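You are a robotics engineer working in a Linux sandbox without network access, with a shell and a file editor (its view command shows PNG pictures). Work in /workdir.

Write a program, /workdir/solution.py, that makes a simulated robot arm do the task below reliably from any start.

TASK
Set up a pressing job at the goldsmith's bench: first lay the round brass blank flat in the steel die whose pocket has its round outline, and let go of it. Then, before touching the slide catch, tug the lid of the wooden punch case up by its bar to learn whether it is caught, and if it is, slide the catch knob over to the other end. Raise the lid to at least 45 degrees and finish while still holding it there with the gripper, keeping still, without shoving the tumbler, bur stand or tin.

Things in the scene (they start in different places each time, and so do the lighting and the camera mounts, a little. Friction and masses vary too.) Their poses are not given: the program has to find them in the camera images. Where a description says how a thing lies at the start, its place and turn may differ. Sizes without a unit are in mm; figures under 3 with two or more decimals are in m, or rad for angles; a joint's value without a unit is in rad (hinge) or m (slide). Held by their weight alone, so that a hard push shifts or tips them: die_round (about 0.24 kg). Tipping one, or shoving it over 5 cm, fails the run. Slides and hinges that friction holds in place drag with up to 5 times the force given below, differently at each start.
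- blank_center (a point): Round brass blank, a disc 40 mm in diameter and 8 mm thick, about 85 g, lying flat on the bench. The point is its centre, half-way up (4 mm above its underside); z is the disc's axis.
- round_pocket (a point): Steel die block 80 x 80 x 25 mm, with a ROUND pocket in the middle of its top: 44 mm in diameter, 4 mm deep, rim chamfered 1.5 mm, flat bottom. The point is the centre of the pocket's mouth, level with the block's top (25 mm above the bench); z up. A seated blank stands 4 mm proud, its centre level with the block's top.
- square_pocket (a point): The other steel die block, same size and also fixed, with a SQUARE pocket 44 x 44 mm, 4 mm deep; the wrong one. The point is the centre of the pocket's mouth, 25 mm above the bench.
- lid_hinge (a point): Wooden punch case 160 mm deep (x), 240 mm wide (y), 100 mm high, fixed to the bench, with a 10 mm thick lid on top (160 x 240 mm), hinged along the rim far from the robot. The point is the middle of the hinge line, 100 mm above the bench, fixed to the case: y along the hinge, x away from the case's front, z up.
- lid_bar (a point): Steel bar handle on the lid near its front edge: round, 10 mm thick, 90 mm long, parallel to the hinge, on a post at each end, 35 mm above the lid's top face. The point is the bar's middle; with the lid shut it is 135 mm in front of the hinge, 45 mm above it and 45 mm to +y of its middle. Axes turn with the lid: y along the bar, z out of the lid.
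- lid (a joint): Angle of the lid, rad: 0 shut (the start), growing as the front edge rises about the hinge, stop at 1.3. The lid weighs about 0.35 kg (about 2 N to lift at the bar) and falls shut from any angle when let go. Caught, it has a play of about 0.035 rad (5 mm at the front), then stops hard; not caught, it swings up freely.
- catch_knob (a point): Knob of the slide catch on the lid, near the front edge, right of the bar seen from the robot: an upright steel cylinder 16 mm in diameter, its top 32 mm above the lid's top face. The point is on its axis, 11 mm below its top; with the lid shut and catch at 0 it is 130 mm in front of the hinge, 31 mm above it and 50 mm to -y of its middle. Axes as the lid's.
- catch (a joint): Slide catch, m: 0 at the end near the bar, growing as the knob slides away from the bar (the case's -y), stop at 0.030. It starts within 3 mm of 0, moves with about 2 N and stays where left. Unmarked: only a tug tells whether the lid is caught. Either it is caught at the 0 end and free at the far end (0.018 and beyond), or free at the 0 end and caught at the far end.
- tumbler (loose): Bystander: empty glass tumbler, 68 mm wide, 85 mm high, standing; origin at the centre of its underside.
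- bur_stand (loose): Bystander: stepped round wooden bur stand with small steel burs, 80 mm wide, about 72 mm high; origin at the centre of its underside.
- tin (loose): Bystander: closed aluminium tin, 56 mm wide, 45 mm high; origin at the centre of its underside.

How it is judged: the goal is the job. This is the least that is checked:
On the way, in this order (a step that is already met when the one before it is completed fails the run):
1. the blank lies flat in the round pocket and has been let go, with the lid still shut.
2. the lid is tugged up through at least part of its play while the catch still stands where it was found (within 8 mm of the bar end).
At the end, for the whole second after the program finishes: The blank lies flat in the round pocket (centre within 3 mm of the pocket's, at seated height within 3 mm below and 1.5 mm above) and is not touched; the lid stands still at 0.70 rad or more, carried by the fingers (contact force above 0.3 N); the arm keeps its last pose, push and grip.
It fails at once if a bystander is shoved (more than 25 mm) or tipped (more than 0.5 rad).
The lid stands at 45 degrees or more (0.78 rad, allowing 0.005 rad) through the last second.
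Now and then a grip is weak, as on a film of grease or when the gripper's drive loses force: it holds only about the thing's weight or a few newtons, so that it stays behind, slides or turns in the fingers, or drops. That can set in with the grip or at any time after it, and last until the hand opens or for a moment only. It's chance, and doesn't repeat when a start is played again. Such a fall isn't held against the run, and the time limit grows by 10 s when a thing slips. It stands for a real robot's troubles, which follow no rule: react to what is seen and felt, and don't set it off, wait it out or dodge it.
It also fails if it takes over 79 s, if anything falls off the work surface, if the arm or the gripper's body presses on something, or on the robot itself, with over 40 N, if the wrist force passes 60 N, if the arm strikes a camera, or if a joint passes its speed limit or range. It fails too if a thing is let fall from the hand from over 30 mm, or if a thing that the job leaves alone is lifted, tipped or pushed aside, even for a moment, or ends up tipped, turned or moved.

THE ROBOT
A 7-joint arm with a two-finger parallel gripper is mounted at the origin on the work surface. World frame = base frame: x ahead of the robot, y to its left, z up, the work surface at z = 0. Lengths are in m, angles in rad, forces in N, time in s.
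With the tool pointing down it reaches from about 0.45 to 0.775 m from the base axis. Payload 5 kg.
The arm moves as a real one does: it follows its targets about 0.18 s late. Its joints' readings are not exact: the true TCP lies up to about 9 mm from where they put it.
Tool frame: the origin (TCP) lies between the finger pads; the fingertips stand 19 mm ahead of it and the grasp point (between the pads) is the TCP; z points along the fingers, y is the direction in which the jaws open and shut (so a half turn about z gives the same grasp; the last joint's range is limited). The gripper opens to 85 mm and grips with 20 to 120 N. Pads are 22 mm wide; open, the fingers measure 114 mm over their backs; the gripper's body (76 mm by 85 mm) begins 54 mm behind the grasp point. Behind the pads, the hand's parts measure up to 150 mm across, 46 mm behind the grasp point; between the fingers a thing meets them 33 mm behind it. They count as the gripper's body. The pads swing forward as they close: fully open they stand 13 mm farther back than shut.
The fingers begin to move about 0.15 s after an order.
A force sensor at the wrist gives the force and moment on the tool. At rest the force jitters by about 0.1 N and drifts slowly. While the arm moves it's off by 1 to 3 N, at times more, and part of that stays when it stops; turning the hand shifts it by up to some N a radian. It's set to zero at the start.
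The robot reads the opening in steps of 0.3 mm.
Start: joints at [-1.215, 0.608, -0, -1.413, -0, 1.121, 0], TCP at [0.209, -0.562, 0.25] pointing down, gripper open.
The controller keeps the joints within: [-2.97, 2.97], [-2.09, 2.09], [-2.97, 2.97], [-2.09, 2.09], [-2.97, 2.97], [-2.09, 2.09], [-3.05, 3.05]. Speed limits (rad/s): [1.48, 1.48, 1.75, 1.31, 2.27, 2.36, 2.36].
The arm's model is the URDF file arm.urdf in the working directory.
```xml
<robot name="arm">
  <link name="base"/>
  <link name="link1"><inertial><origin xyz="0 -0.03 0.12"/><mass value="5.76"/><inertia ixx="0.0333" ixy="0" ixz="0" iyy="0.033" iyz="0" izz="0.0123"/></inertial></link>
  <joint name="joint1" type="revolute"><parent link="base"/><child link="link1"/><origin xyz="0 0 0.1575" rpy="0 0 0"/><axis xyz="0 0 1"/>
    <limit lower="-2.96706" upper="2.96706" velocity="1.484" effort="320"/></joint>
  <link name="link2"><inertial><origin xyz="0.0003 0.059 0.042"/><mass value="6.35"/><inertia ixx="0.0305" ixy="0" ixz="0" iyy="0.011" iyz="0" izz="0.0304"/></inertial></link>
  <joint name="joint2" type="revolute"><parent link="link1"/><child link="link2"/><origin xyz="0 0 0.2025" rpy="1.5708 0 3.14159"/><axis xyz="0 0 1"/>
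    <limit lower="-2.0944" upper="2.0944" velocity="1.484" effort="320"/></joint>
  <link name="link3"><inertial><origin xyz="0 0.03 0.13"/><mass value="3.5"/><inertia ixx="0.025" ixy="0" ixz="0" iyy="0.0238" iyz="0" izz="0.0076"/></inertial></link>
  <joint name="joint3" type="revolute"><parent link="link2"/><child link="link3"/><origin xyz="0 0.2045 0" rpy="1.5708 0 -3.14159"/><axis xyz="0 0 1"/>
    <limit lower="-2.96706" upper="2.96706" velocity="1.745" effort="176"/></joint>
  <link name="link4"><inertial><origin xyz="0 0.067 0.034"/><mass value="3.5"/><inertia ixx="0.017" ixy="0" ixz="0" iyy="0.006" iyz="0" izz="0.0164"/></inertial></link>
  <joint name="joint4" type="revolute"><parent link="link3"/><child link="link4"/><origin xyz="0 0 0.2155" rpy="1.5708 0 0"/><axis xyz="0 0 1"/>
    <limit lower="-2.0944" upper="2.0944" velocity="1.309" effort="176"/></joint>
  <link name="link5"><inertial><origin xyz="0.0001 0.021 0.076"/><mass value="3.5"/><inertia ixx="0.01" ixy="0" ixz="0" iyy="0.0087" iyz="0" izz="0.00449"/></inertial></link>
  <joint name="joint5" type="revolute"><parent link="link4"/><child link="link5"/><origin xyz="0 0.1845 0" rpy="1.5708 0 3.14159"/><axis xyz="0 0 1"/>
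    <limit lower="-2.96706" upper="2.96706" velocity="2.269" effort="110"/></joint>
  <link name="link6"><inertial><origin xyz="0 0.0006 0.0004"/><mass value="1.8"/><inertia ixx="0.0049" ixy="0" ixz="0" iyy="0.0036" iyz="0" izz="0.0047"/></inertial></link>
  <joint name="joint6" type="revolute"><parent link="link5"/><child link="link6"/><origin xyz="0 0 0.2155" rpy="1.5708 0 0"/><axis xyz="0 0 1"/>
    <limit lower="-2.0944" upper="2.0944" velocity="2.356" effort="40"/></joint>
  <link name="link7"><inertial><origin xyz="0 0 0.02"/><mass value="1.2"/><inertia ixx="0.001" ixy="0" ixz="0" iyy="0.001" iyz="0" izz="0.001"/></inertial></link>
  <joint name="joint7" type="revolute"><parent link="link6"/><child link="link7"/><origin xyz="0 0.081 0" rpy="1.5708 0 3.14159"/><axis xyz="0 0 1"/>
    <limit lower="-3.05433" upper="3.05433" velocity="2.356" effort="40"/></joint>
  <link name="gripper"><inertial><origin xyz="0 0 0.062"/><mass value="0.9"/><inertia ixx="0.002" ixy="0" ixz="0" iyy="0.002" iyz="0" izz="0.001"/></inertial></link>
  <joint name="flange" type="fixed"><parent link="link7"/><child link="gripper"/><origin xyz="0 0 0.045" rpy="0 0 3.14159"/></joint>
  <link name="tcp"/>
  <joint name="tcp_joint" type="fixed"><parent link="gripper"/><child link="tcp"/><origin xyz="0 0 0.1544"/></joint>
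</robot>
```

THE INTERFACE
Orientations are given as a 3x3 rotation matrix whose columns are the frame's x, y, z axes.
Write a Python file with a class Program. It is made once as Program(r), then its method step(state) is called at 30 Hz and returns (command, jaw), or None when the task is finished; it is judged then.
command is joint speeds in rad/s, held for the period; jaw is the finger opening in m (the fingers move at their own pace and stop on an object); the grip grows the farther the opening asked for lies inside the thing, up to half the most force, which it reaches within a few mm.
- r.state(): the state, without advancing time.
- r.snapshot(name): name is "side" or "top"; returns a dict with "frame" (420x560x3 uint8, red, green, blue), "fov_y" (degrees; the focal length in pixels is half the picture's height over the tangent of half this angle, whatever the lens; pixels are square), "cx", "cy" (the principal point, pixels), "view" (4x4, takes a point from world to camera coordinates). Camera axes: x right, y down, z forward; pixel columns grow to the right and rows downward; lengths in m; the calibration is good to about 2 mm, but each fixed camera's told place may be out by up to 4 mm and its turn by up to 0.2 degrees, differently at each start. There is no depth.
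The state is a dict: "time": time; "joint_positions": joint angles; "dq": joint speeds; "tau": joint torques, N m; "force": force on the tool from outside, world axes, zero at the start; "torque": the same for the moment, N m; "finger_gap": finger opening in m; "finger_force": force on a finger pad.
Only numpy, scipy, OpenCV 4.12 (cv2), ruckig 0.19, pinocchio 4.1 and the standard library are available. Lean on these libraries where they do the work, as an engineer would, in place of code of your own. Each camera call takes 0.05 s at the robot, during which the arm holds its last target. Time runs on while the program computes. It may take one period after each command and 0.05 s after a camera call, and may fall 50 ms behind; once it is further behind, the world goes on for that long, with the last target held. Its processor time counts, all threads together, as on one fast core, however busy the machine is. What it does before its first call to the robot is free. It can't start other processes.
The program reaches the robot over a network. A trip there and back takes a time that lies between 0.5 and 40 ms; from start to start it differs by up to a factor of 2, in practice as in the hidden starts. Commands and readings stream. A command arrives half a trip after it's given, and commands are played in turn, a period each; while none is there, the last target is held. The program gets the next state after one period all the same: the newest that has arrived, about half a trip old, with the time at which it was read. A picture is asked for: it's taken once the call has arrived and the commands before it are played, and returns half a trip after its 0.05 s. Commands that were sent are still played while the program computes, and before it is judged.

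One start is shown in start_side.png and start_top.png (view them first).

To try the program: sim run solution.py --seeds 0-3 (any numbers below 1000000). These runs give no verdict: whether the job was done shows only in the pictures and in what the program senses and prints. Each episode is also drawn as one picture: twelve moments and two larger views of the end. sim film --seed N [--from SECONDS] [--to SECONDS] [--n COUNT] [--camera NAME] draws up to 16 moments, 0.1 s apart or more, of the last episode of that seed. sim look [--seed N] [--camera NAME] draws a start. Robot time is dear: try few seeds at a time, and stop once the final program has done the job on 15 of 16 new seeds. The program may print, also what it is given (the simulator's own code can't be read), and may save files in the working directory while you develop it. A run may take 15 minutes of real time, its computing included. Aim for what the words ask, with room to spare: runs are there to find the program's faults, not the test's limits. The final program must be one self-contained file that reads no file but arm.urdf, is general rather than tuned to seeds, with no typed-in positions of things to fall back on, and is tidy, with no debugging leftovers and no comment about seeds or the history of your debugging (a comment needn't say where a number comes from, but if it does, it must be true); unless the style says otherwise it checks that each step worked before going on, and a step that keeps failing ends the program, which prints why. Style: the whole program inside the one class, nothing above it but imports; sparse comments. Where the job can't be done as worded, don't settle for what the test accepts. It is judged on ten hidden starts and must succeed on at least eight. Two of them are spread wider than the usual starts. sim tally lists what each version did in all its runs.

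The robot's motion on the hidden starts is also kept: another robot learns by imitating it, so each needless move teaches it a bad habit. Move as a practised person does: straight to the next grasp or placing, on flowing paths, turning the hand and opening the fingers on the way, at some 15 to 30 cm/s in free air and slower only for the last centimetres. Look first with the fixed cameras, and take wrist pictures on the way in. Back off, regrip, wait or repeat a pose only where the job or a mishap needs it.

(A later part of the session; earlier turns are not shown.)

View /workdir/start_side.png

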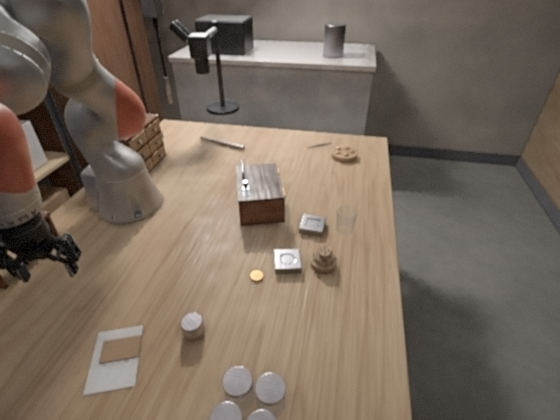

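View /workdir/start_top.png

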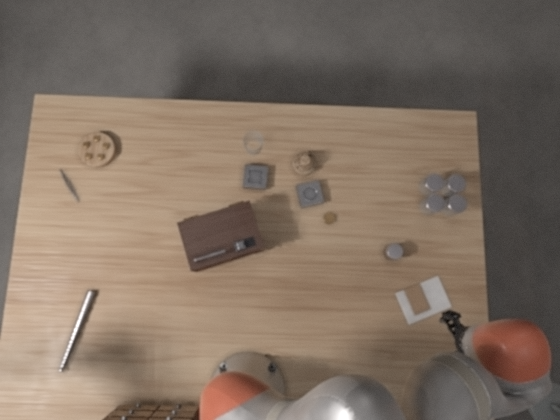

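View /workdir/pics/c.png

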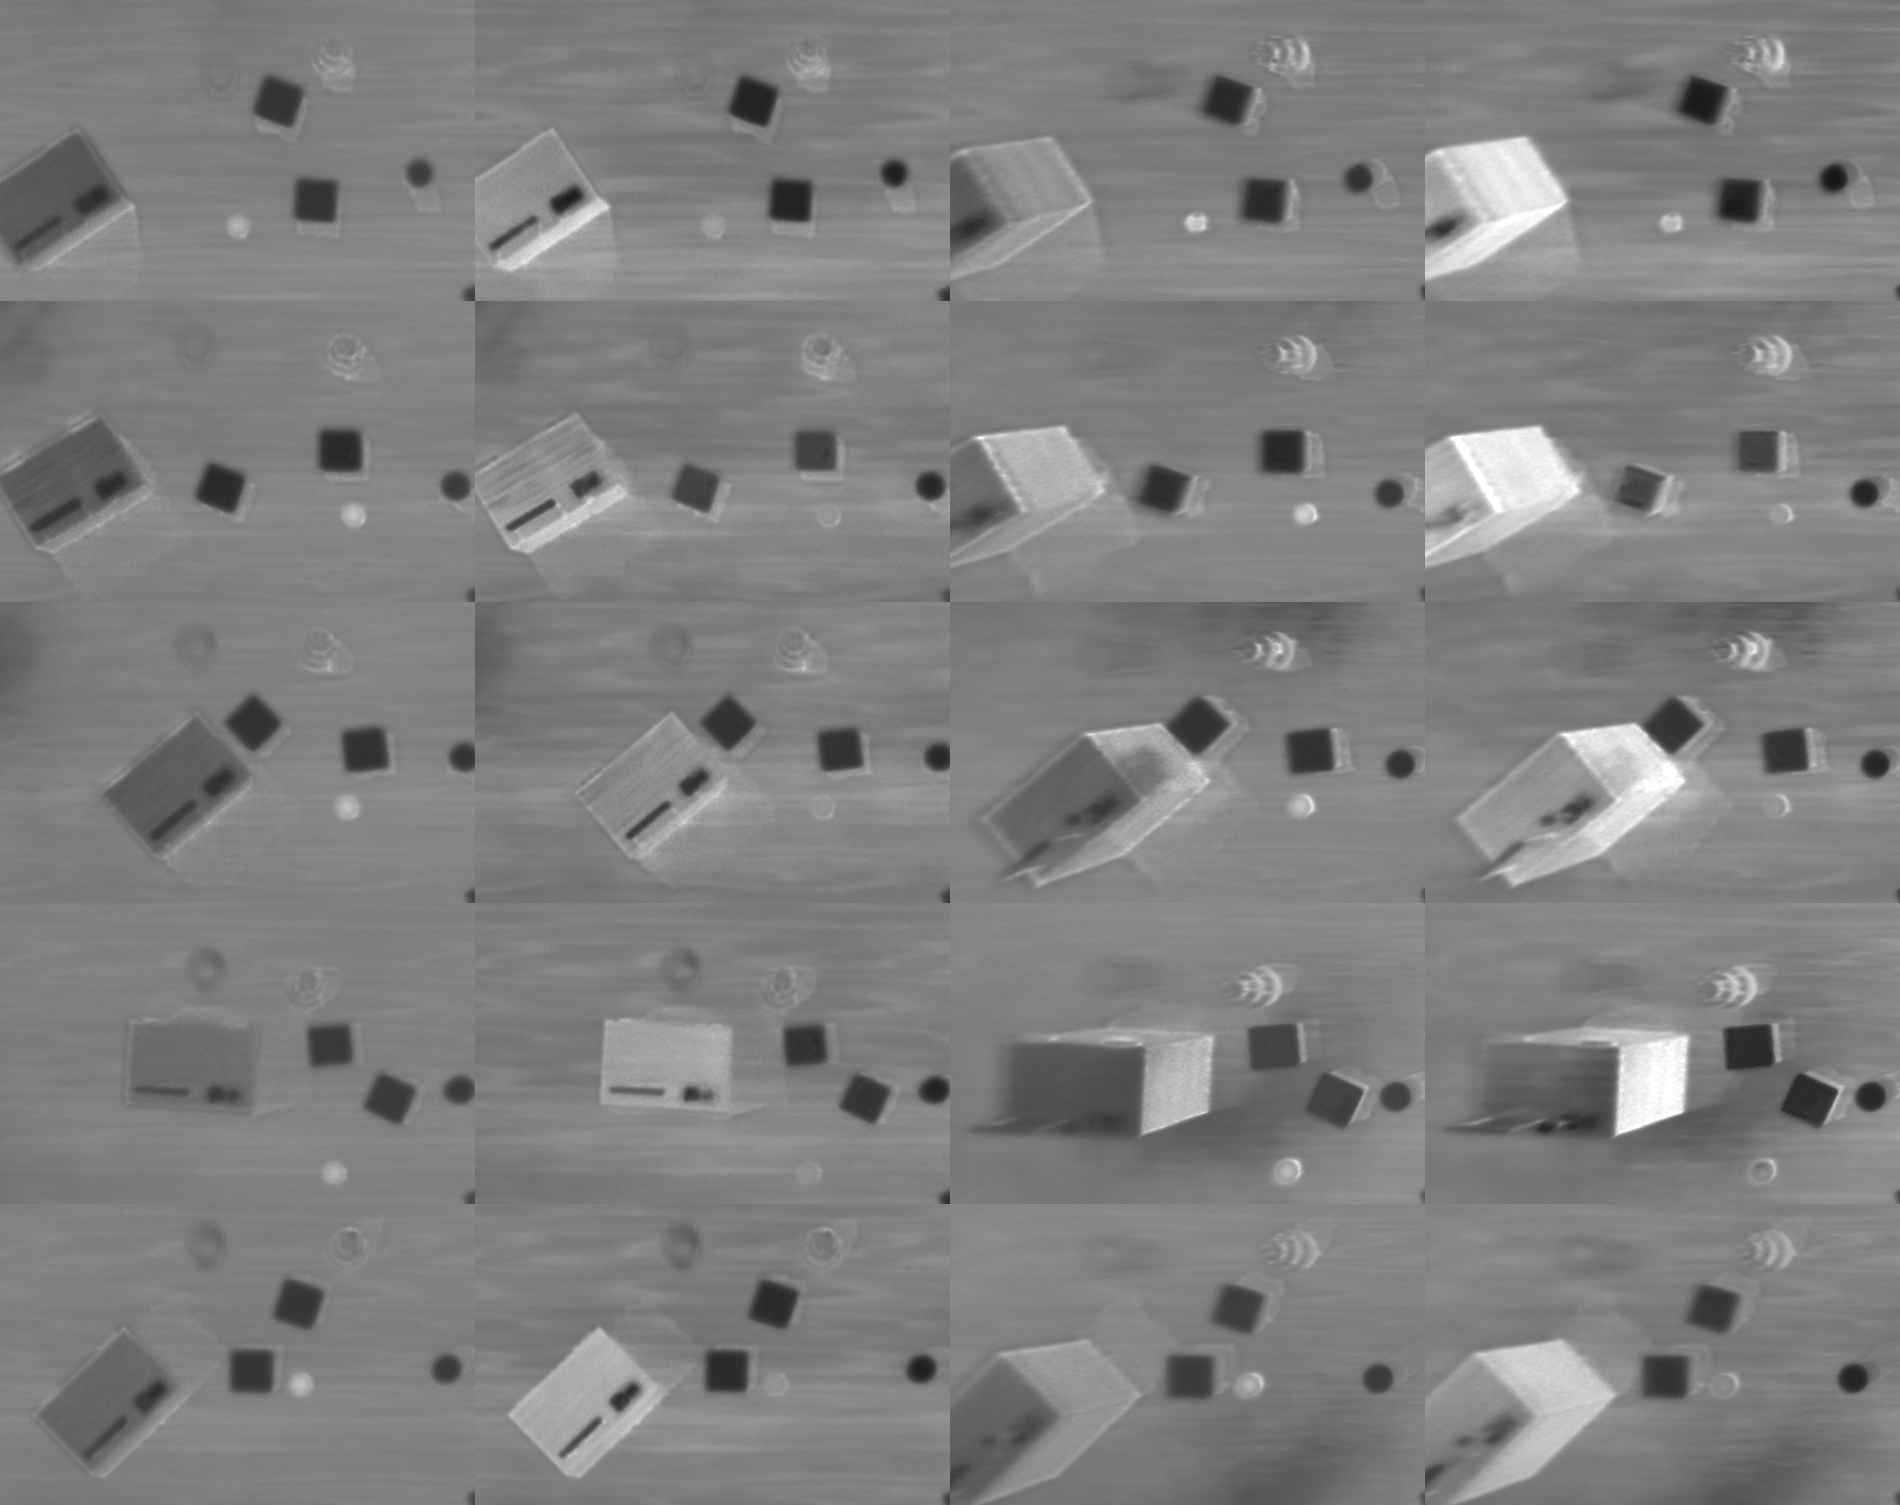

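```bash
cd /workdir; cat > vis.py <<'E'
import cv2
import numpy as np
from scipy.optimize import least_squares


class Program:
    DIE_TOP = 0.025
    LID_TOP = 0.110
    BAR = np.array([-0.135, 0.045, 0.145])
    KNOB = np.array([-0.130, -0.050, 0.131])

    # ---- vision

    @staticmethod
    def turn(yaw):
        c, s = np.cos(yaw), np.sin(yaw)
        return np.array([[c, -s, 0], [s, c, 0], [0, 0, 1]])

    def look(self, name, frames=1):
        shots = [self.r.snapshot(name) for _ in range(frames)]
        cam = shots[0]
        rgb = np.mean([s["frame"] for s in shots], axis=0, dtype=np.float32)
        log = np.log(rgb + 4)
        view = np.asarray(cam["view"])
        return {"R": view[:3, :3], "eye": -view[:3, :3].T @ view[:3, 3],
                "f": rgb.shape[0] / 2 / np.tan(np.radians(cam["fov_y"]) / 2),
                "c": np.array([cam["cx"], cam["cy"]]), "light": log.mean(axis=2),
                "red": log[..., 0] - log[..., 1], "yellow": log[..., 1] - log[..., 2]}

    @staticmethod
    def project(cam, points):
        p = (points - cam["eye"]) @ cam["R"].T
        return p[..., :2] / p[..., 2:] * cam["f"] + cam["c"]

    def resample(self, cam, image, points):
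        uv = self.project(cam, points).astype(np.float32)
        return cv2.remap(image, uv, None, cv2.INTER_LINEAR, borderMode=cv2.BORDER_REPLICATE)

    def plan_view(self, cam, image, z):
        """The arm's workspace at height z, 2.5 mm to the cell, with the bench's own value taken off."""
        x, y = np.meshgrid(np.arange(0.2, 0.92, 0.0025), np.arange(-0.65, 0.65, 0.0025), indexing="ij")
        plan = self.resample(cam, image, np.dstack([x, y, np.full_like(x, z)]))
        return plan - np.median(plan[::4, ::4]), np.dstack([x, y])

    def fit(self, cam, images, shapes, guess, centre, radius, keep=None):
        """Pose at which flat shapes, each of one unknown colour, best explain the pixels near centre."""
        u, v = self.project(cam, centre)
        n = int(1.3 * radius * cam["f"] / np.linalg.norm(centre - cam["eye"])) + 2
        h, w = images[0].shape
        rows, cols = np.mgrid[max(int(v) - n, 0):min(int(v) + n, h), max(int(u) - n, 0):min(int(u) + n, w)]
        rows, cols = rows.ravel(), cols.ravel()
        rays = np.c_[(np.c_[cols, rows] - cam["c"]) / cam["f"], np.ones(len(rows))] @ cam["R"]
        slope = rays[:, :2] / rays[:, 2:]
        hit = cam["eye"][:2] + slope * (centre[2] - cam["eye"][2])
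        near = np.linalg.norm(hit - centre[:2], axis=1) < radius
        if keep is not None:
            near &= keep(hit)
        slope, data = slope[near], np.stack([im[rows[near], cols[near]] for im in images], axis=1)

        def misfit(pose):
            rot = self.turn(pose[2] if len(pose) > 2 else 0)[:2, :2]
            origin, run = (cam["eye"][:2] - pose[:2]) @ rot, slope @ rot
            masks = shapes(lambda z: origin + run * (z - cam["eye"][2]))
            A = np.stack([np.ones(len(data))] + masks, axis=1)
            return (data - A @ np.linalg.solve(A.T @ A + 1e-6 * np.eye(A.shape[1]), A.T @ data)).ravel()

        best = least_squares(misfit, guess, x_scale=[0.001, 0.001, 0.01][:len(guess)], method="lm",
                             xtol=1e-5, ftol=1e-4, max_nfev=60)
        return best.x, 1 - 2 * best.cost / (data.var(axis=0).sum() * len(data))

    @staticmethod
    def box(p, centre, half, blur=0.0022):
        edge = 0.5 + 0.5 * np.tanh((np.array(half) - np.abs(p - centre)) / (1.5 * blur))
        return edge[:, 0] * edge[:, 1]

    @staticmethod
    def disc(p, centre, radius, blur=0.0022):
        return 0.5 + 0.5 * np.tanh((radius - np.hypot(*(p - centre).T)) / (1.5 * blur))

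    def find_case(self, cam):
        plan, xy = self.plan_view(cam, cam["red"] - cam["yellow"], self.LID_TOP)
        mask = (cv2.GaussianBlur(plan, None, 1.5) > 0.06).astype(np.uint8)
        mask = cv2.morphologyEx(mask, cv2.MORPH_OPEN, np.ones((5, 5), np.uint8))
        options = []
        for outline in cv2.findContours(mask, cv2.RETR_EXTERNAL, cv2.CHAIN_APPROX_SIMPLE)[0]:
            mid, size, angle = cv2.minAreaRect(xy[outline[:, 0, 1], outline[:, 0, 0]].astype(np.float32))
            yaw = np.radians(angle) + (np.pi / 2 if size[0] > size[1] else 0)
            options.append((abs(min(size) - 0.17) + abs(max(size) - 0.245), np.array(mid, float), yaw))
        error, mid, yaw = min(options, key=lambda o: o[0], default=(1, None, None))
        if error > 0.12:
            return None
        if mid @ self.turn(yaw)[:2, 0] < 0:
            yaw += np.pi

        def shapes(at):
            body = [self.box(at(z), (-0.08, 0), (0.08, 0.12)) for z in (self.LID_TOP, 0.075, 0.04, 0.005)]
            return [body[0], np.max(body, axis=0), self.box(at(self.BAR[2]), self.BAR[:2], (0.005, 0.047)),
                    self.box(at(self.LID_TOP + 0.005), self.KNOB[:2] - (0, 0.015), (0.014, 0.03))]

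        guess = np.r_[mid + 0.085 * self.turn(yaw)[:2, 0], yaw]
        pose, score = self.fit(cam, [cam["red"], cam["yellow"], 0.25 * cam["light"]], shapes, guess,
                               np.r_[mid, self.LID_TOP], 0.165)
        self.dbg=(error,score,pose-guess)
        return np.r_[pose[:2], (pose[2] + np.pi) % (2 * np.pi) - np.pi]

    def fit_die(self, cam, guess):
        return self.fit(cam, [cam["red"] + cam["yellow"]], lambda at: [self.box(at(self.DIE_TOP), 0, (0.04, 0.04))],
                        guess, np.r_[guess[:2], self.DIE_TOP], 0.066)

    def roundness(self, cam, die):
        """How much better a round rim explains the edges on a die's top than a square one does."""
        a = np.arange(-0.031, 0.0315, 0.001)
        x, y = np.meshgrid(a, a, indexing="ij")
        points = np.dstack([x, y, 0 * x]) @ self.turn(die[2]).T + np.r_[die[:2], self.DIE_TOP]
        patch = cv2.GaussianBlur(self.resample(cam, cam["light"], points), None, 1.0)
        gx, gy = np.gradient(np.minimum(patch, np.median(patch) + 0.08))
        r, side = np.hypot(x, y) + 1e-9, np.maximum(abs(x), abs(y))
        oblique = np.minimum(abs(x), abs(y)) > 0.45 * side
        ring = (abs(r - 0.022) < 0.004) & oblique
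        frame = (abs(side - 0.022) < 0.004) & oblique
        along_ring = np.mean((((gx * x + gy * y) ** 2 - (gy * x - gx * y) ** 2) / r ** 2)[ring])
        along_frame = np.mean(((gx ** 2 - gy ** 2) * np.sign(abs(x) - abs(y)))[frame])
        return (along_ring - along_frame) / np.mean((gx ** 2 + gy ** 2)[ring | frame])

    def find_steel(self, cam):
        """The two dies, and the places of smaller grey things."""
        plan, xy = self.plan_view(cam, cam["red"] + cam["yellow"], self.DIE_TOP)
        mask = (cv2.GaussianBlur(plan, None, 1.0) < -0.2).astype(np.uint8)
        mask = cv2.morphologyEx(mask, cv2.MORPH_OPEN, cv2.getStructuringElement(cv2.MORPH_ELLIPSE, (15, 15)))
        dies, others = [], []
        for outline in cv2.findContours(mask, cv2.RETR_EXTERNAL, cv2.CHAIN_APPROX_SIMPLE)[0]:
            mid, size, angle = cv2.minAreaRect(xy[outline[:, 0, 1], outline[:, 0, 0]].astype(np.float32))
            if 0.067 < min(size) and max(size) < 0.1 and np.hypot(*mid) < 0.86:
                dies.append(self.fit_die(cam, np.r_[mid, np.radians(angle)]))
            elif max(size) < 0.1:
                others.append(np.array(mid, float))
        dies.sort(key=lambda d: -d[1])
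        self.dbg2=[d[1] for d in dies]
        return [d[0] for d in dies[:2]], others

    def fit_blank(self, cam, guess, top):
        def shapes(at):
            face = self.disc(at(top), 0, 0.02)
            return [face, np.maximum(face, self.disc(at(top - 0.007), 0, 0.02))]
        return self.fit(cam, [cam["yellow"] - 0.8 * cam["red"]], shapes, guess, np.r_[guess, top], 0.033)

    def find_blank(self, cam):
        plan, xy = self.plan_view(cam, cam["yellow"] - 0.8 * cam["red"], 0.008)
        r = np.hypot(*np.mgrid[-12:13, -12:13]) * 0.0025
        inner, outer = r < 0.018, (r > 0.023) & (r < 0.03)
        score = cv2.filter2D(plan, -1, inner / inner.sum() - outer / outer.sum())
        score = np.minimum(score, cv2.filter2D(plan, -1, inner / inner.sum()))
        score[np.linalg.norm(xy, axis=2) > 0.82] = 0
        best = np.unravel_index(score.argmax(), score.shape)
        s2=score.copy(); s2[np.linalg.norm(xy-xy[best],axis=2)<0.04]=0
        self.dbg3=(score[best],s2.max())
        return xy[best]
E
cat > tv.py <<'E'
import pickle,sys,time,cv2,numpy as np
from vis import Program
np.set_printoptions(precision=3,suppress=True,linewidth=200)
class R:
    def __init__(s,k): s.d=pickle.load(open(f'data/{k}.pkl','rb'));s.i=0
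    def snapshot(s,n): s.i+=1;return s.d[n][s.i%3]
ims=[];rec=[]
for k in range(24):
    p=Program();p.r=R(k);t0=time.process_time()
    top=p.look('top',2);side=p.look('side',2)
    c=p.find_case(top);dies,o=p.find_steel(top);rn=[p.roundness(top,d) for d in dies];b=p.find_blank(top);b,sb=p.fit_blank(top,b,.008)
    t=time.process_time()-t0
    ds=[p.fit_die(side,d) for d in dies];bs,sbs=p.fit_blank(side,b,.008)
    print(k,'%.2f'%t,c,np.r_[p.dbg[:2],p.dbg[2]],np.array(p.dbg2),np.array(rn),np.array([p.roundness(side,d[0]) for d in ds]),np.r_[p.dbg3,sb,sbs],np.round(1000*np.r_[ds[0][0][:2]-dies[0][:2],ds[1][0][:2]-dies[1][:2],bs-b],1))
    rec+= [(k,*dies[i][:2],*(ds[i][0][:2]-dies[i][:2]),0) for i in (0,1)]+[(k,*b,*(bs-b),1)]
    im=cv2.resize(p.r.d['top'][0]['frame'][...,::-1],None,fx=3,fy=3,interpolation=cv2.INTER_CUBIC)
    def poly(P,col): cv2.polylines(im,[((p.project(top,np.array(P))+.5)*3*8-4).astype(np.int32)],True,col,1,cv2.LINE_AA,3)
    T=lambda q,P:np.array(P)@p.turn(q[2]).T+[q[0],q[1],0]
    poly(T(c,[[0,.12,.11],[0,-.12,.11],[-.16,-.12,.11],[-.16,.12,.11]]),(0,255,0));poly(T(c,[[-.135,0,.145],[-.135,.09,.145]]),(0,0,255))
    a=np.linspace(0,6.28,30);circ=lambda r,z:np.c_[r*np.cos(a),r*np.sin(a),0*a+z]
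    poly(T(c,circ(.008,.142)+[-.13,-.05,0]),(0,0,255))
    for d,r in zip(dies,rn): poly(T(d,[[.04,.04,.025],[.04,-.04,.025],[-.04,-.04,.025],[-.04,.04,.025]]),(0,255,0) if r==max(rn) else (255,0,0))
    poly(circ(.02,.008)+[*b,0],(0,0,255))
    ims.append(im[420:900,330:1250])
np.save('rec.npy',rec)
for j in range(3): cv2.imwrite(f'pics/det{j}.png',np.vstack([np.hstack(ims[i:i+2]) for i in range(8*j,8*j+8,2)]))
E
OMP_NUM_THREADS=1 python tv.py
```

View /workdir/pics/det0.png

```text
0 0.30 [0.688 0.092 0.197] [ 0.013  0.824  0.006 -0.001 -0.012] [0.959 0.944] [ 0.71  -0.317] [ 0.866 -0.348] [0.096 0.008 0.908 0.828] [-4.3 -0.3 -3.  -1.6 -4.2  0.4]
1 0.40 [0.554 0.37  0.588] [ 0.008  0.652  0.002  0.007 -0.   ] [0.95  0.944] [-0.261  0.796] [-0.075  1.001] [0.05  0.009 0.904 0.898] [  8.8 -14.8   8.7 -13.5   7.2 -14.6]
2 0.36 [0.601 0.322 0.415] [ 0.012  0.589  0.002  0.002 -0.015] [0.95  0.939] [-0.24   0.565] [-0.49  0.69] [0.066 0.008 0.872 0.876] [ 0.2  0.   0.  -0.  -1.4  0.8]
3 0.28 [0.652 0.165 0.642] [ 0.008  0.603  0.002 -0.002 -0.001] [0.953 0.953] [ 0.486 -0.381] [ 0.716 -0.168] [0.073 0.011 0.911 0.888] [ 2.1  0.1  2.7 -3.2  1.8  2. ]
4 0.28 [ 0.618  0.164 -0.011] [ 0.01   0.722 -0.001 -0.002 -0.011] [0.947 0.939] [-0.322  1.02 ] [-0.275  0.018] [0.08  0.009 0.885 0.892] [ 3.8 -0.3  4.2 -2.8  0.7  0.5]
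5 0.32 [0.595 0.325 0.507] [ 0.006  0.612  0.004  0.002 -0.012] [0.942 0.926] [-0.305  0.369] [-0.575  0.147] [0.078 0.017 0.892 0.93 ] [ 4.7 -2.2  5.  -1.2  0.5  0.1]
6 0.29 [0.624 0.193 0.112] [0.011 0.67  0.001 0.003 0.005] [0.962 0.961] [ 0.552 -0.418] [ 0.926 -0.343] [0.083 0.017 0.94  0.876] [3.8 1.2 2.2 3.  4.3 3.6]
7 0.36 [0.57  0.223 0.054] [ 0.008  0.766 -0.001 -0.001 -0.013] [0.95 0.95] [-0.493  0.856] [-0.304  0.787] [0.09  0.021 0.925 0.846] [-1.   0.8 -0.9  0.3 -1.4  1.4]
8 0.39 [0.572 0.297 0.306] [ 0.006  0.689 -0.001 -0.003 -0.028] [0.957 0.946] [-0.286  0.606] [-0.26  1.07] [0.097 0.008 0.931 0.884] [ 0.1 -3.1 -0.8 -3.6 -0.6 -2.7]
9 0.44 [0.573 0.301 0.83 ] [ 0.015  0.556  0.005  0.005 -0.019] [0.951 0.944] [-0.25   0.361] [-0.394  0.637] [0.101 0.019 0.927 0.935] [-4.6 -1.2 -5.9 -1.1 -7.4 -0.5]
10 0.47 [0.596 0.281 0.699] [ 0.013  0.596  0.005  0.001 -0.013] [0.948 0.943] [-0.541  0.693] [-0.15   0.941] [0.065 0.009 0.896 0.84 ] [-0.5  6.7 -1.8  8.6 -3.5  7.5]
11 0.50 [ 0.604  0.226 -0.183] [ 0.017  0.698  0.001  0.006 -0.025] [0.944 0.935] [-0.493  0.762] [-0.369  0.527] [0.09  0.008 0.927 0.825] [5.7 0.8 6.5 2.5 4.8 4.3]
12 0.41 [ 0.56   0.152 -0.223] [ 0.014  0.581 -0.001  0.004 -0.012] [0.935 0.929] [-0.537  0.648] [-0.176  0.983] [0.064 0.01  0.885 0.917] [-3.8 -1.5 -3.5 -1.7 -5.5 -0.4]
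13 0.41 [0.59  0.269 0.258] [ 0.003  0.544  0.     0.001 -0.008] [0.964 0.962] [-0.05   0.489] [-0.281  0.641] [0.069 0.009 0.908 0.928] [-4.2  0.2 -4.4 -0.3 -6.8  2. ]
14 0.37 [0.584 0.134 0.674] [ 0.011  0.5    0.001 -0.002 -0.029] [0.948 0.946] [ 0.829 -0.407] [ 0.885 -0.423] [0.07  0.011 0.885 0.918] [ 3.7 -7.9  2.4 -8.7  1.9 -6.3]
15 0.35 [ 0.587  0.171 -0.038] [ 0.013  0.535  0.    -0.002 -0.038] [0.958 0.937] [-0.293  0.661] [-0.261  0.282] [0.056 0.007 0.879 0.916] [ 1.6 -4.4  5.1 -3.7  0.2 -1.8]
16 0.39 [0.689 0.158 0.083] [ 0.018  0.591  0.005  0.003 -0.007] [0.953 0.944] [-0.48  0.14] [-0.25   0.403] [0.066 0.014 0.876 0.931] [ 5.9 -2.5  5.7 -1.9  1.4 -0.2]
17 0.35 [ 0.639  0.052 -0.06 ] [ 0.02   0.715 -0.003 -0.001 -0.   ] [0.962 0.95 ] [-0.347  0.645] [-0.223  1.056] [0.06  0.011 0.902 0.8  ] [ 4.6 -5.5  3.2 -7.4  3.6 -6.6]
18 0.56 [ 0.6    0.172 -0.105] [ 0.009  0.573 -0.005 -0.002 -0.014] [0.95  0.924] [-0.488  0.766] [-0.398  0.466] [0.055 0.016 0.842 0.933] [ 1.   0.7  2.7  4.1 -2.   5. ]
19 0.36 [ 0.64   0.134 -0.341] [ 0.014  0.728 -0.004  0.    -0.01 ] [0.959 0.957] [-0.442  0.368] [-0.046  0.773] [0.082 0.017 0.929 0.837] [ 1.1 -4.7 -0.2 -6.3 -0.6 -6.5]
20 0.44 [0.579 0.207 0.688] [ 0.01   0.536  0.005 -0.001 -0.028] [0.952 0.94 ] [-0.236  0.966] [-0.212  0.792] [0.047 0.012 0.887 0.785] [ 3.4 -1.5  3.9 -4.4  3.3 -1. ]
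21 0.26 [0.567 0.239 0.082] [ 0.016  0.645 -0.003 -0.001 -0.008] [0.957 0.946] [-0.223  0.266] [-0.248  0.791] [0.077 0.007 0.904 0.868] [-5.1 -9.8 -3.9 -8.1 -4.1 -8.6]
22 0.28 [0.552 0.265 0.755] [0.004 0.801 0.001 0.    0.006] [0.96  0.959] [ 0.74  -0.329] [ 0.891 -0.269] [0.077 0.022 0.925 0.823] [-1.8  2.3 -3.1  2.5 -1.   2.8]
23 0.57 [0.604 0.224 0.571] [ 0.006  0.653 -0.004 -0.002  0.031] [0.953 0.946] [ 0.637 -0.581] [ 1.157 -0.275] [0.062 0.015 0.924 0.679] [-3.8 -0.7 -2.8 -0.9 -4.5 -1.8]
```

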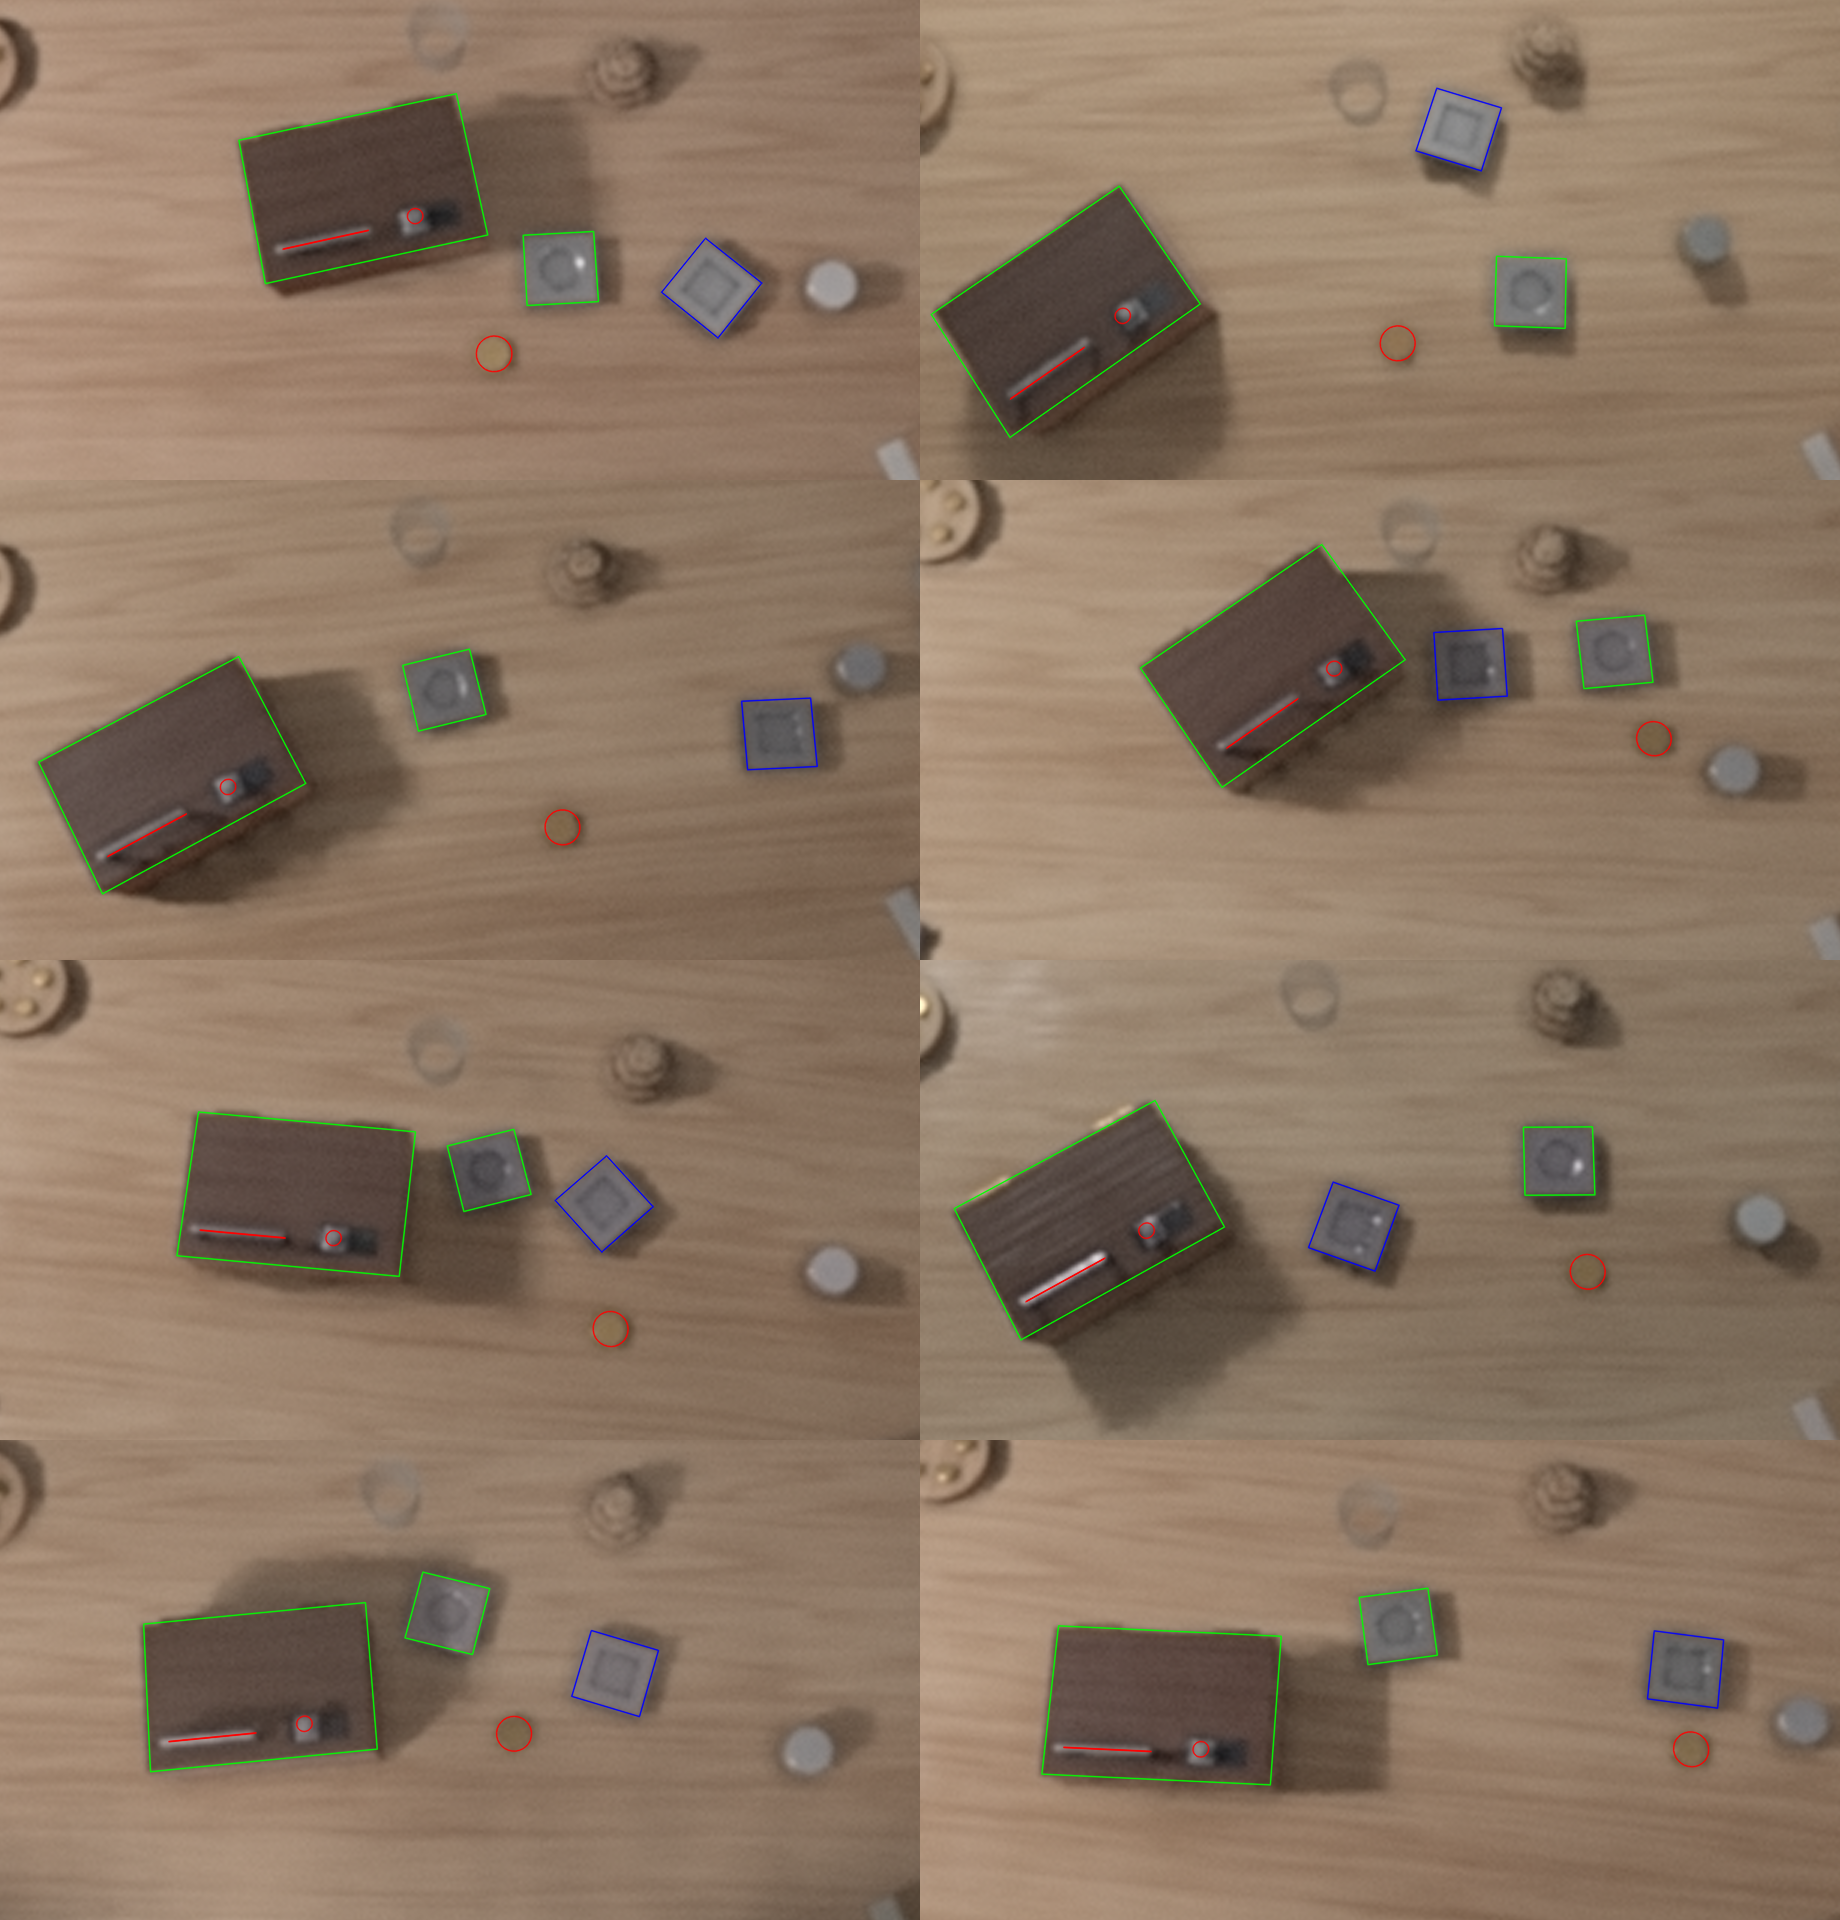

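```bash
cd /workdir; mkdir -p logs; cat > mot.py <<'E'

    # ---- motion

    def __init__(self, r):
        self.r = r
        self.model = pin.buildModelFromUrdf("arm.urdf")
        self.data = self.model.createData()
        self.frame = self.model.getFrameId("tcp")
        self.state = r.state()
        self.q = np.array(self.state["joint_positions"], float)
        self.pose = self.forward(self.q)
        self.jaw = 0.085
        self.script = self.job()

    def step(self, state):
        self.state = state
        try:
            next(self.script)
        except StopIteration:
            return None
        speed = (self.inverse(self.pose) - self.q) / self.DT
        speed /= max(1, np.max(np.abs(speed) / (0.85 * self.model.velocityLimit)))
        self.q = self.q + speed * self.DT
        return speed, self.jaw

    def forward(self, q):
        pin.framesForwardKinematics(self.model, self.data, np.asarray(q, float))
        tcp = self.data.oMf[self.frame]
        return np.r_[tcp.translation, np.arctan2(tcp.rotation[1, 1], tcp.rotation[0, 1])]

    def inverse(self, pose):
        c, s = np.cos(pose[3]), np.sin(pose[3])
        goal = np.array([[-s, c, 0], [c, s, 0], [0, 0, -1]])
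        q, used = self.q.copy(), [0, 1, 3, 4, 5, 6]
        for _ in range(3):
            J = pin.computeFrameJacobian(self.model, self.data, q, self.frame, pin.LOCAL_WORLD_ALIGNED)[:, used]
            pin.framesForwardKinematics(self.model, self.data, q)
            tcp = self.data.oMf[self.frame]
            error = np.r_[pose[:3] - tcp.translation, pin.log3(goal @ tcp.rotation.T)]
            q[used] += np.linalg.solve(J.T @ J + 1e-6 * np.eye(6), J.T @ error)
            q = np.clip(q, self.model.lowerPositionLimit + 0.02, self.model.upperPositionLimit - 0.02)
        return q

    def profile(self, length, speed, accel=0.6):
        """Fractions of a rest-to-rest move, one to the period."""
        plan, path = ruckig.InputParameter(1), ruckig.Trajectory(1)
        plan.current_position, plan.target_position = [0.0], [max(length, 1e-5)]
        plan.max_velocity, plan.max_acceleration, plan.max_jerk = [speed], [accel], [4.0]
        ruckig.Ruckig(1).calculate(plan, path)
        times = np.arange(1, int(path.duration / self.DT) + 2) * self.DT
        return np.array([path.at_time(min(t, path.duration))[0][0] for t in times]) / max(length, 1e-5)

    def move(self, *goals, speed=0.28, overlap=0.45):
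        legs, start, at, end = [], 0, self.pose, 0
        for goal in goals:
            change = goal - at
            part = self.profile(max(np.linalg.norm(change[:3]), 0.2 * abs(change[3])), speed)
            if legs:
                start = end - min(int(overlap / self.DT), len(part) // 2, len(legs[-1][1]) // 2)
            legs.append((start, part, change))
            at, end = goal, start + len(part)
        origin = self.pose
        for i in range(end):
            self.pose = origin + sum(p[min(i - s, len(p) - 1)] * c for s, p, c in legs if i >= s)
            yield

    def wait(self, seconds):
        for _ in range(round(seconds / self.DT)):
            yield
E
cat > logger.py <<'E'

import pickle as _pk, hashlib as _h
_Base = Program
class _R:
    def __init__(s, r): s.r=r; s.shots=[]; s.tag=''; s.n=0
    def state(s): return s.r.state()
    def snapshot(s, n):
        c=s.r.snapshot(n); s.shots.append((s.tag,s.n,n,c)); return c
class Program(_Base):
    def __init__(s, r):
        s.log=[]; s.notes={}
        super().__init__(_R(r))
    def step(s, st):
        g=s.script; names=[]
        while g is not None and hasattr(g,'gi_code'): names.append(g.gi_code.co_name); g=g.gi_yieldfrom
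        s.r.tag='/'.join(names); s.r.n=len(s.log)
        try: out=super().step(st)
        except Exception:
            import traceback; print(traceback.format_exc()); out=None
        s.log.append(dict(st,pose=s.pose.copy(),at=s.forward(st['joint_positions']),jaw=s.jaw,tag=s.r.tag))
        if out is None or len(s.log)%600==0:
            h=_h.md5([c for c in s.r.shots if c[2]=='top'][0][3]['view'].tobytes()).hexdigest()[:6]
            _pk.dump((s.log,s.r.shots,s.notes),open(f'logs/h_{h}.pkl','wb'))
            if out is None: print('LOG',h)
        return out
E
cat > run.sh <<'E'
#!/bin/bash
sim run $1 --seeds $2 > /tmp/r.txt; cat /tmp/r.txt
python - <<'P'
import re,os
for b in re.split(r'(?=^seed \d+:)',open('/tmp/r.txt').read(),flags=re.M):
    m=re.search(r'seed (\d+):.*LOG (\w{6})',b,flags=re.S)
    if m: os.rename(f'logs/h_{m[2]}.pkl',f'logs/{m[1]}.pkl')
P
E
chmod +x run.sh
cat > exp1.txt <<'E'
    DT=1/30
    def touch(self,v,thr,d):
        f0=self.state['force'][2]
        for i in range(int(d/abs(v)/self.DT)):
            self.pose=self.pose+[0,0,v*self.DT,0]
            yield
            if abs(self.state['force'][2]-f0)>thr: break
        z=self.forward(self.state['joint_positions'])[2]
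        print('touch',z,self.pose[2],self.state['force'],self.state['finger_gap'])
        return z
    def job(self):
        top=self.look('top',2);side=self.look('side',2)
        c=self.find_case(top);dies,o=self.find_steel(top);die=max(dies,key=lambda d:self.roundness(top,d));b=self.fit_blank(top,self.find_blank(top),.008)[0]
        print(self.pose,c,die,b)
        los=(b+die[:2])/2-side['eye'][:2];yaw=np.arctan2(los[1],los[0])-np.pi/2
        self.jaw=0.07
        yield from self.move(np.r_[b,0.12,yaw],np.r_[b,0.035,yaw])
        yield from self.wait(.4);self.look('side',2);self.look('top')
        z=yield from self.touch(-.012,5,.04)
        yield from self.wait(.5);self.look('side',2)
        yield from self.move(np.r_[b,z+0.0062+0.0035,yaw])
        self.jaw=0.03
        yield from self.wait(1.0);self.look('side',2)
        z0=self.pose[2]
        yield from self.move(np.r_[b,z0+0.05,yaw],np.r_[die[:2],z0+0.05,yaw],np.r_[die[:2],z0+0.031,yaw])
        yield from self.wait(.4);self.look('side',2);self.look('top')
        z=yield from self.touch(-.008,4,.02)
        print('place rel',z-z0)
        yield from self.wait(.5);self.look('side',2)
        self.jaw=0.05
        yield from self.wait(.5)
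        bar=self.turn(c[2])@self.BAR+np.r_[c[:2],0]
        yield from self.move(np.r_[die[:2],0.21,yaw],np.r_[bar[:2],0.21,c[2]],np.r_[bar[:2],0.145+z0-0.021,c[2]],overlap=.3)
        yield from self.wait(.4);self.look('side',2);self.look('top',2)
        ax=self.turn(c[2])[:,0];f0=self.state['force'].copy()
        for i in range(75):
            self.jaw=max(0.008,self.jaw-0.001)
            f=(self.state['force']-f0)@ax
            self.pose=self.pose+np.r_[ax*np.clip(0.0006*np.sign(f)*max(abs(f)-1,0),-.02,.02)*self.DT,0]
            yield
        z=yield from self.touch(.012,10,.015)
        yield from self.wait(.6)
E
(echo "import pinocchio as pin, ruckig"; cat vis.py mot.py exp1.txt logger.py) > dev.py; time ./run.sh dev.py 1-2
```

```text
seed 1: stopped at 6.57 s: the force at the wrist passed 60 N (6.57 s, 0.2 s of it while the program computed)
  peaks (forces smoothed over 0.04 s; joint_speed as a share of its limit): {'wrist_N': 60.46, 'joint_speed': 0.43}
  printed:
    [ 0.20899982 -0.56239137  0.25030273 -2.78577398] [0.55401563 0.36997575 0.58773802] [ 0.49827572 -0.17900568  1.49348408] [ 0.44744559 -0.02544353]
    touch 0.013780095611872129 0.011399999999999992 [-1.29665451  1.17475501 10.18832831] 0.07014999999999999
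seed 2: stopped at 6.72 s: the force at the wrist passed 60 N (6.72 s, 0.26 s of it while the program computed)
  peaks (forces smoothed over 0.04 s; joint_speed as a share of its limit): {'wrist_N': 63.4, 'joint_speed': 0.44}
  printed:
    [ 0.20902857 -0.56238688  0.25031248 -2.78572013] [0.60145114 0.32194824 0.41537467] [ 0.61010545 -0.00570898  0.14980431] [ 0.44068385 -0.12727461]
    touch 0.013641103495698192 0.01100000000000002 [-4.26569352  1.60089615 24.46601838] 0.07014999999999999
seed 1 drawn, picture: /workdir/pics/film_26_1.png
seed 2 drawn, picture: /workdir/pics/film_26_2.png
2 run

real	0m19.098s
user	0m0.099s
sys	0m0.045s
```

```bash
cd /workdir; python - <<'E'
t=open('exp1.txt').read()
t=t.replace("""        print('touch'""","""        self.pose=np.r_[self.pose[:2],z-np.sign(v)*0.0005,self.pose[3]]
        print('touch'""")
t=t.replace("-np.pi/2\n","-np.pi*1.5\n").replace("0.21,c[2]]","0.21,c[2]-np.pi]").replace("-0.021,c[2]]","-0.021,c[2]-np.pi]")
t=t.replace("touch(-.012,5,","touch(-.005,3,").replace("touch(-.008,4","touch(-.005,3").replace("touch(.012,10","touch(.006,8").replace("0.035,yaw","0.025,yaw")
open('exp1.txt','w').write(t)
t=open('logger.py').read()
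t=t.replace("len(s.log)%600==0","(np.linalg.norm(st['force'])>35 and len(s.log)>s.notes.get('sv',0)+60) or len(s.log)%2200==0").replace("            h=_h","            s.notes['sv']=len(s.log)\n            h=_h").replace("if out is None: print","print")
open('logger.py','w').write(t)
E
(echo "import pinocchio as pin, ruckig"; cat vis.py mot.py exp1.txt logger.py) > dev.py; time ./run.sh dev.py 1-2
```

```text
seed 1: ran (23.23 s, 0.29 s of it while the program computed)
  peaks (forces smoothed over 0.04 s; joint_speed as a share of its limit): {'wrist_N': 40.68, 'joint_speed': 0.45}
  printed:
    [ 0.20899982 -0.56239137  0.25030273 -2.78577398] [0.55405632 0.36994603 0.58753842] [ 0.49827724 -0.17902224  1.49342251] [ 0.44750585 -0.02529437]
    touch 0.013842599659081162 0.014342599659081162 [-0.43247229  0.7501109   5.77566251] 0.07014999999999999
    touch 0.050211222851275716 0.05071122285127572 [-0.60076919  0.73508052  3.29181676] 0.03111
    place rel 0.026668623192194554
    LOG bf82ba
    touch 0.14810270113043802 0.14760270113043802 [ 2.44462132  1.22333704 -1.07874462] 0.008845
    LOG bf82ba
seed 2: ran (24.26 s, 0.47 s of it while the program computed)
  peaks (forces smoothed over 0.04 s; joint_speed as a share of its limit): {'wrist_N': 38.05, 'joint_speed': 0.5}
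  printed:
    [ 0.20902857 -0.56238688  0.25031248 -2.78572013] [0.60145114 0.32194824 0.41537467] [ 0.61010545 -0.00570898  0.14980431] [ 0.44068385 -0.12727461]
    touch 0.0138854087598001 0.0143854087598001 [-0.03968693  0.26489864  4.13470519] 0.07014999999999999
    touch 0.04696164230476996 0.04746164230476996 [-0.50033402 -0.28862145  3.06586612] 0.03599
    place rel 0.023376233544969857
    LOG 4e0b61
    touch 0.15142529322642373 0.15092529322642373 [ 15.03797724   6.03070922 -10.20348877] 0.008845
    LOG 4e0b61
seed 1 drawn, picture: /workdir/pics/film_28_1.png
seed 2 drawn, picture: /workdir/pics/film_28_2.png
2 run

real	1m3.576s
user	0m0.104s
sys	0m0.021s
```

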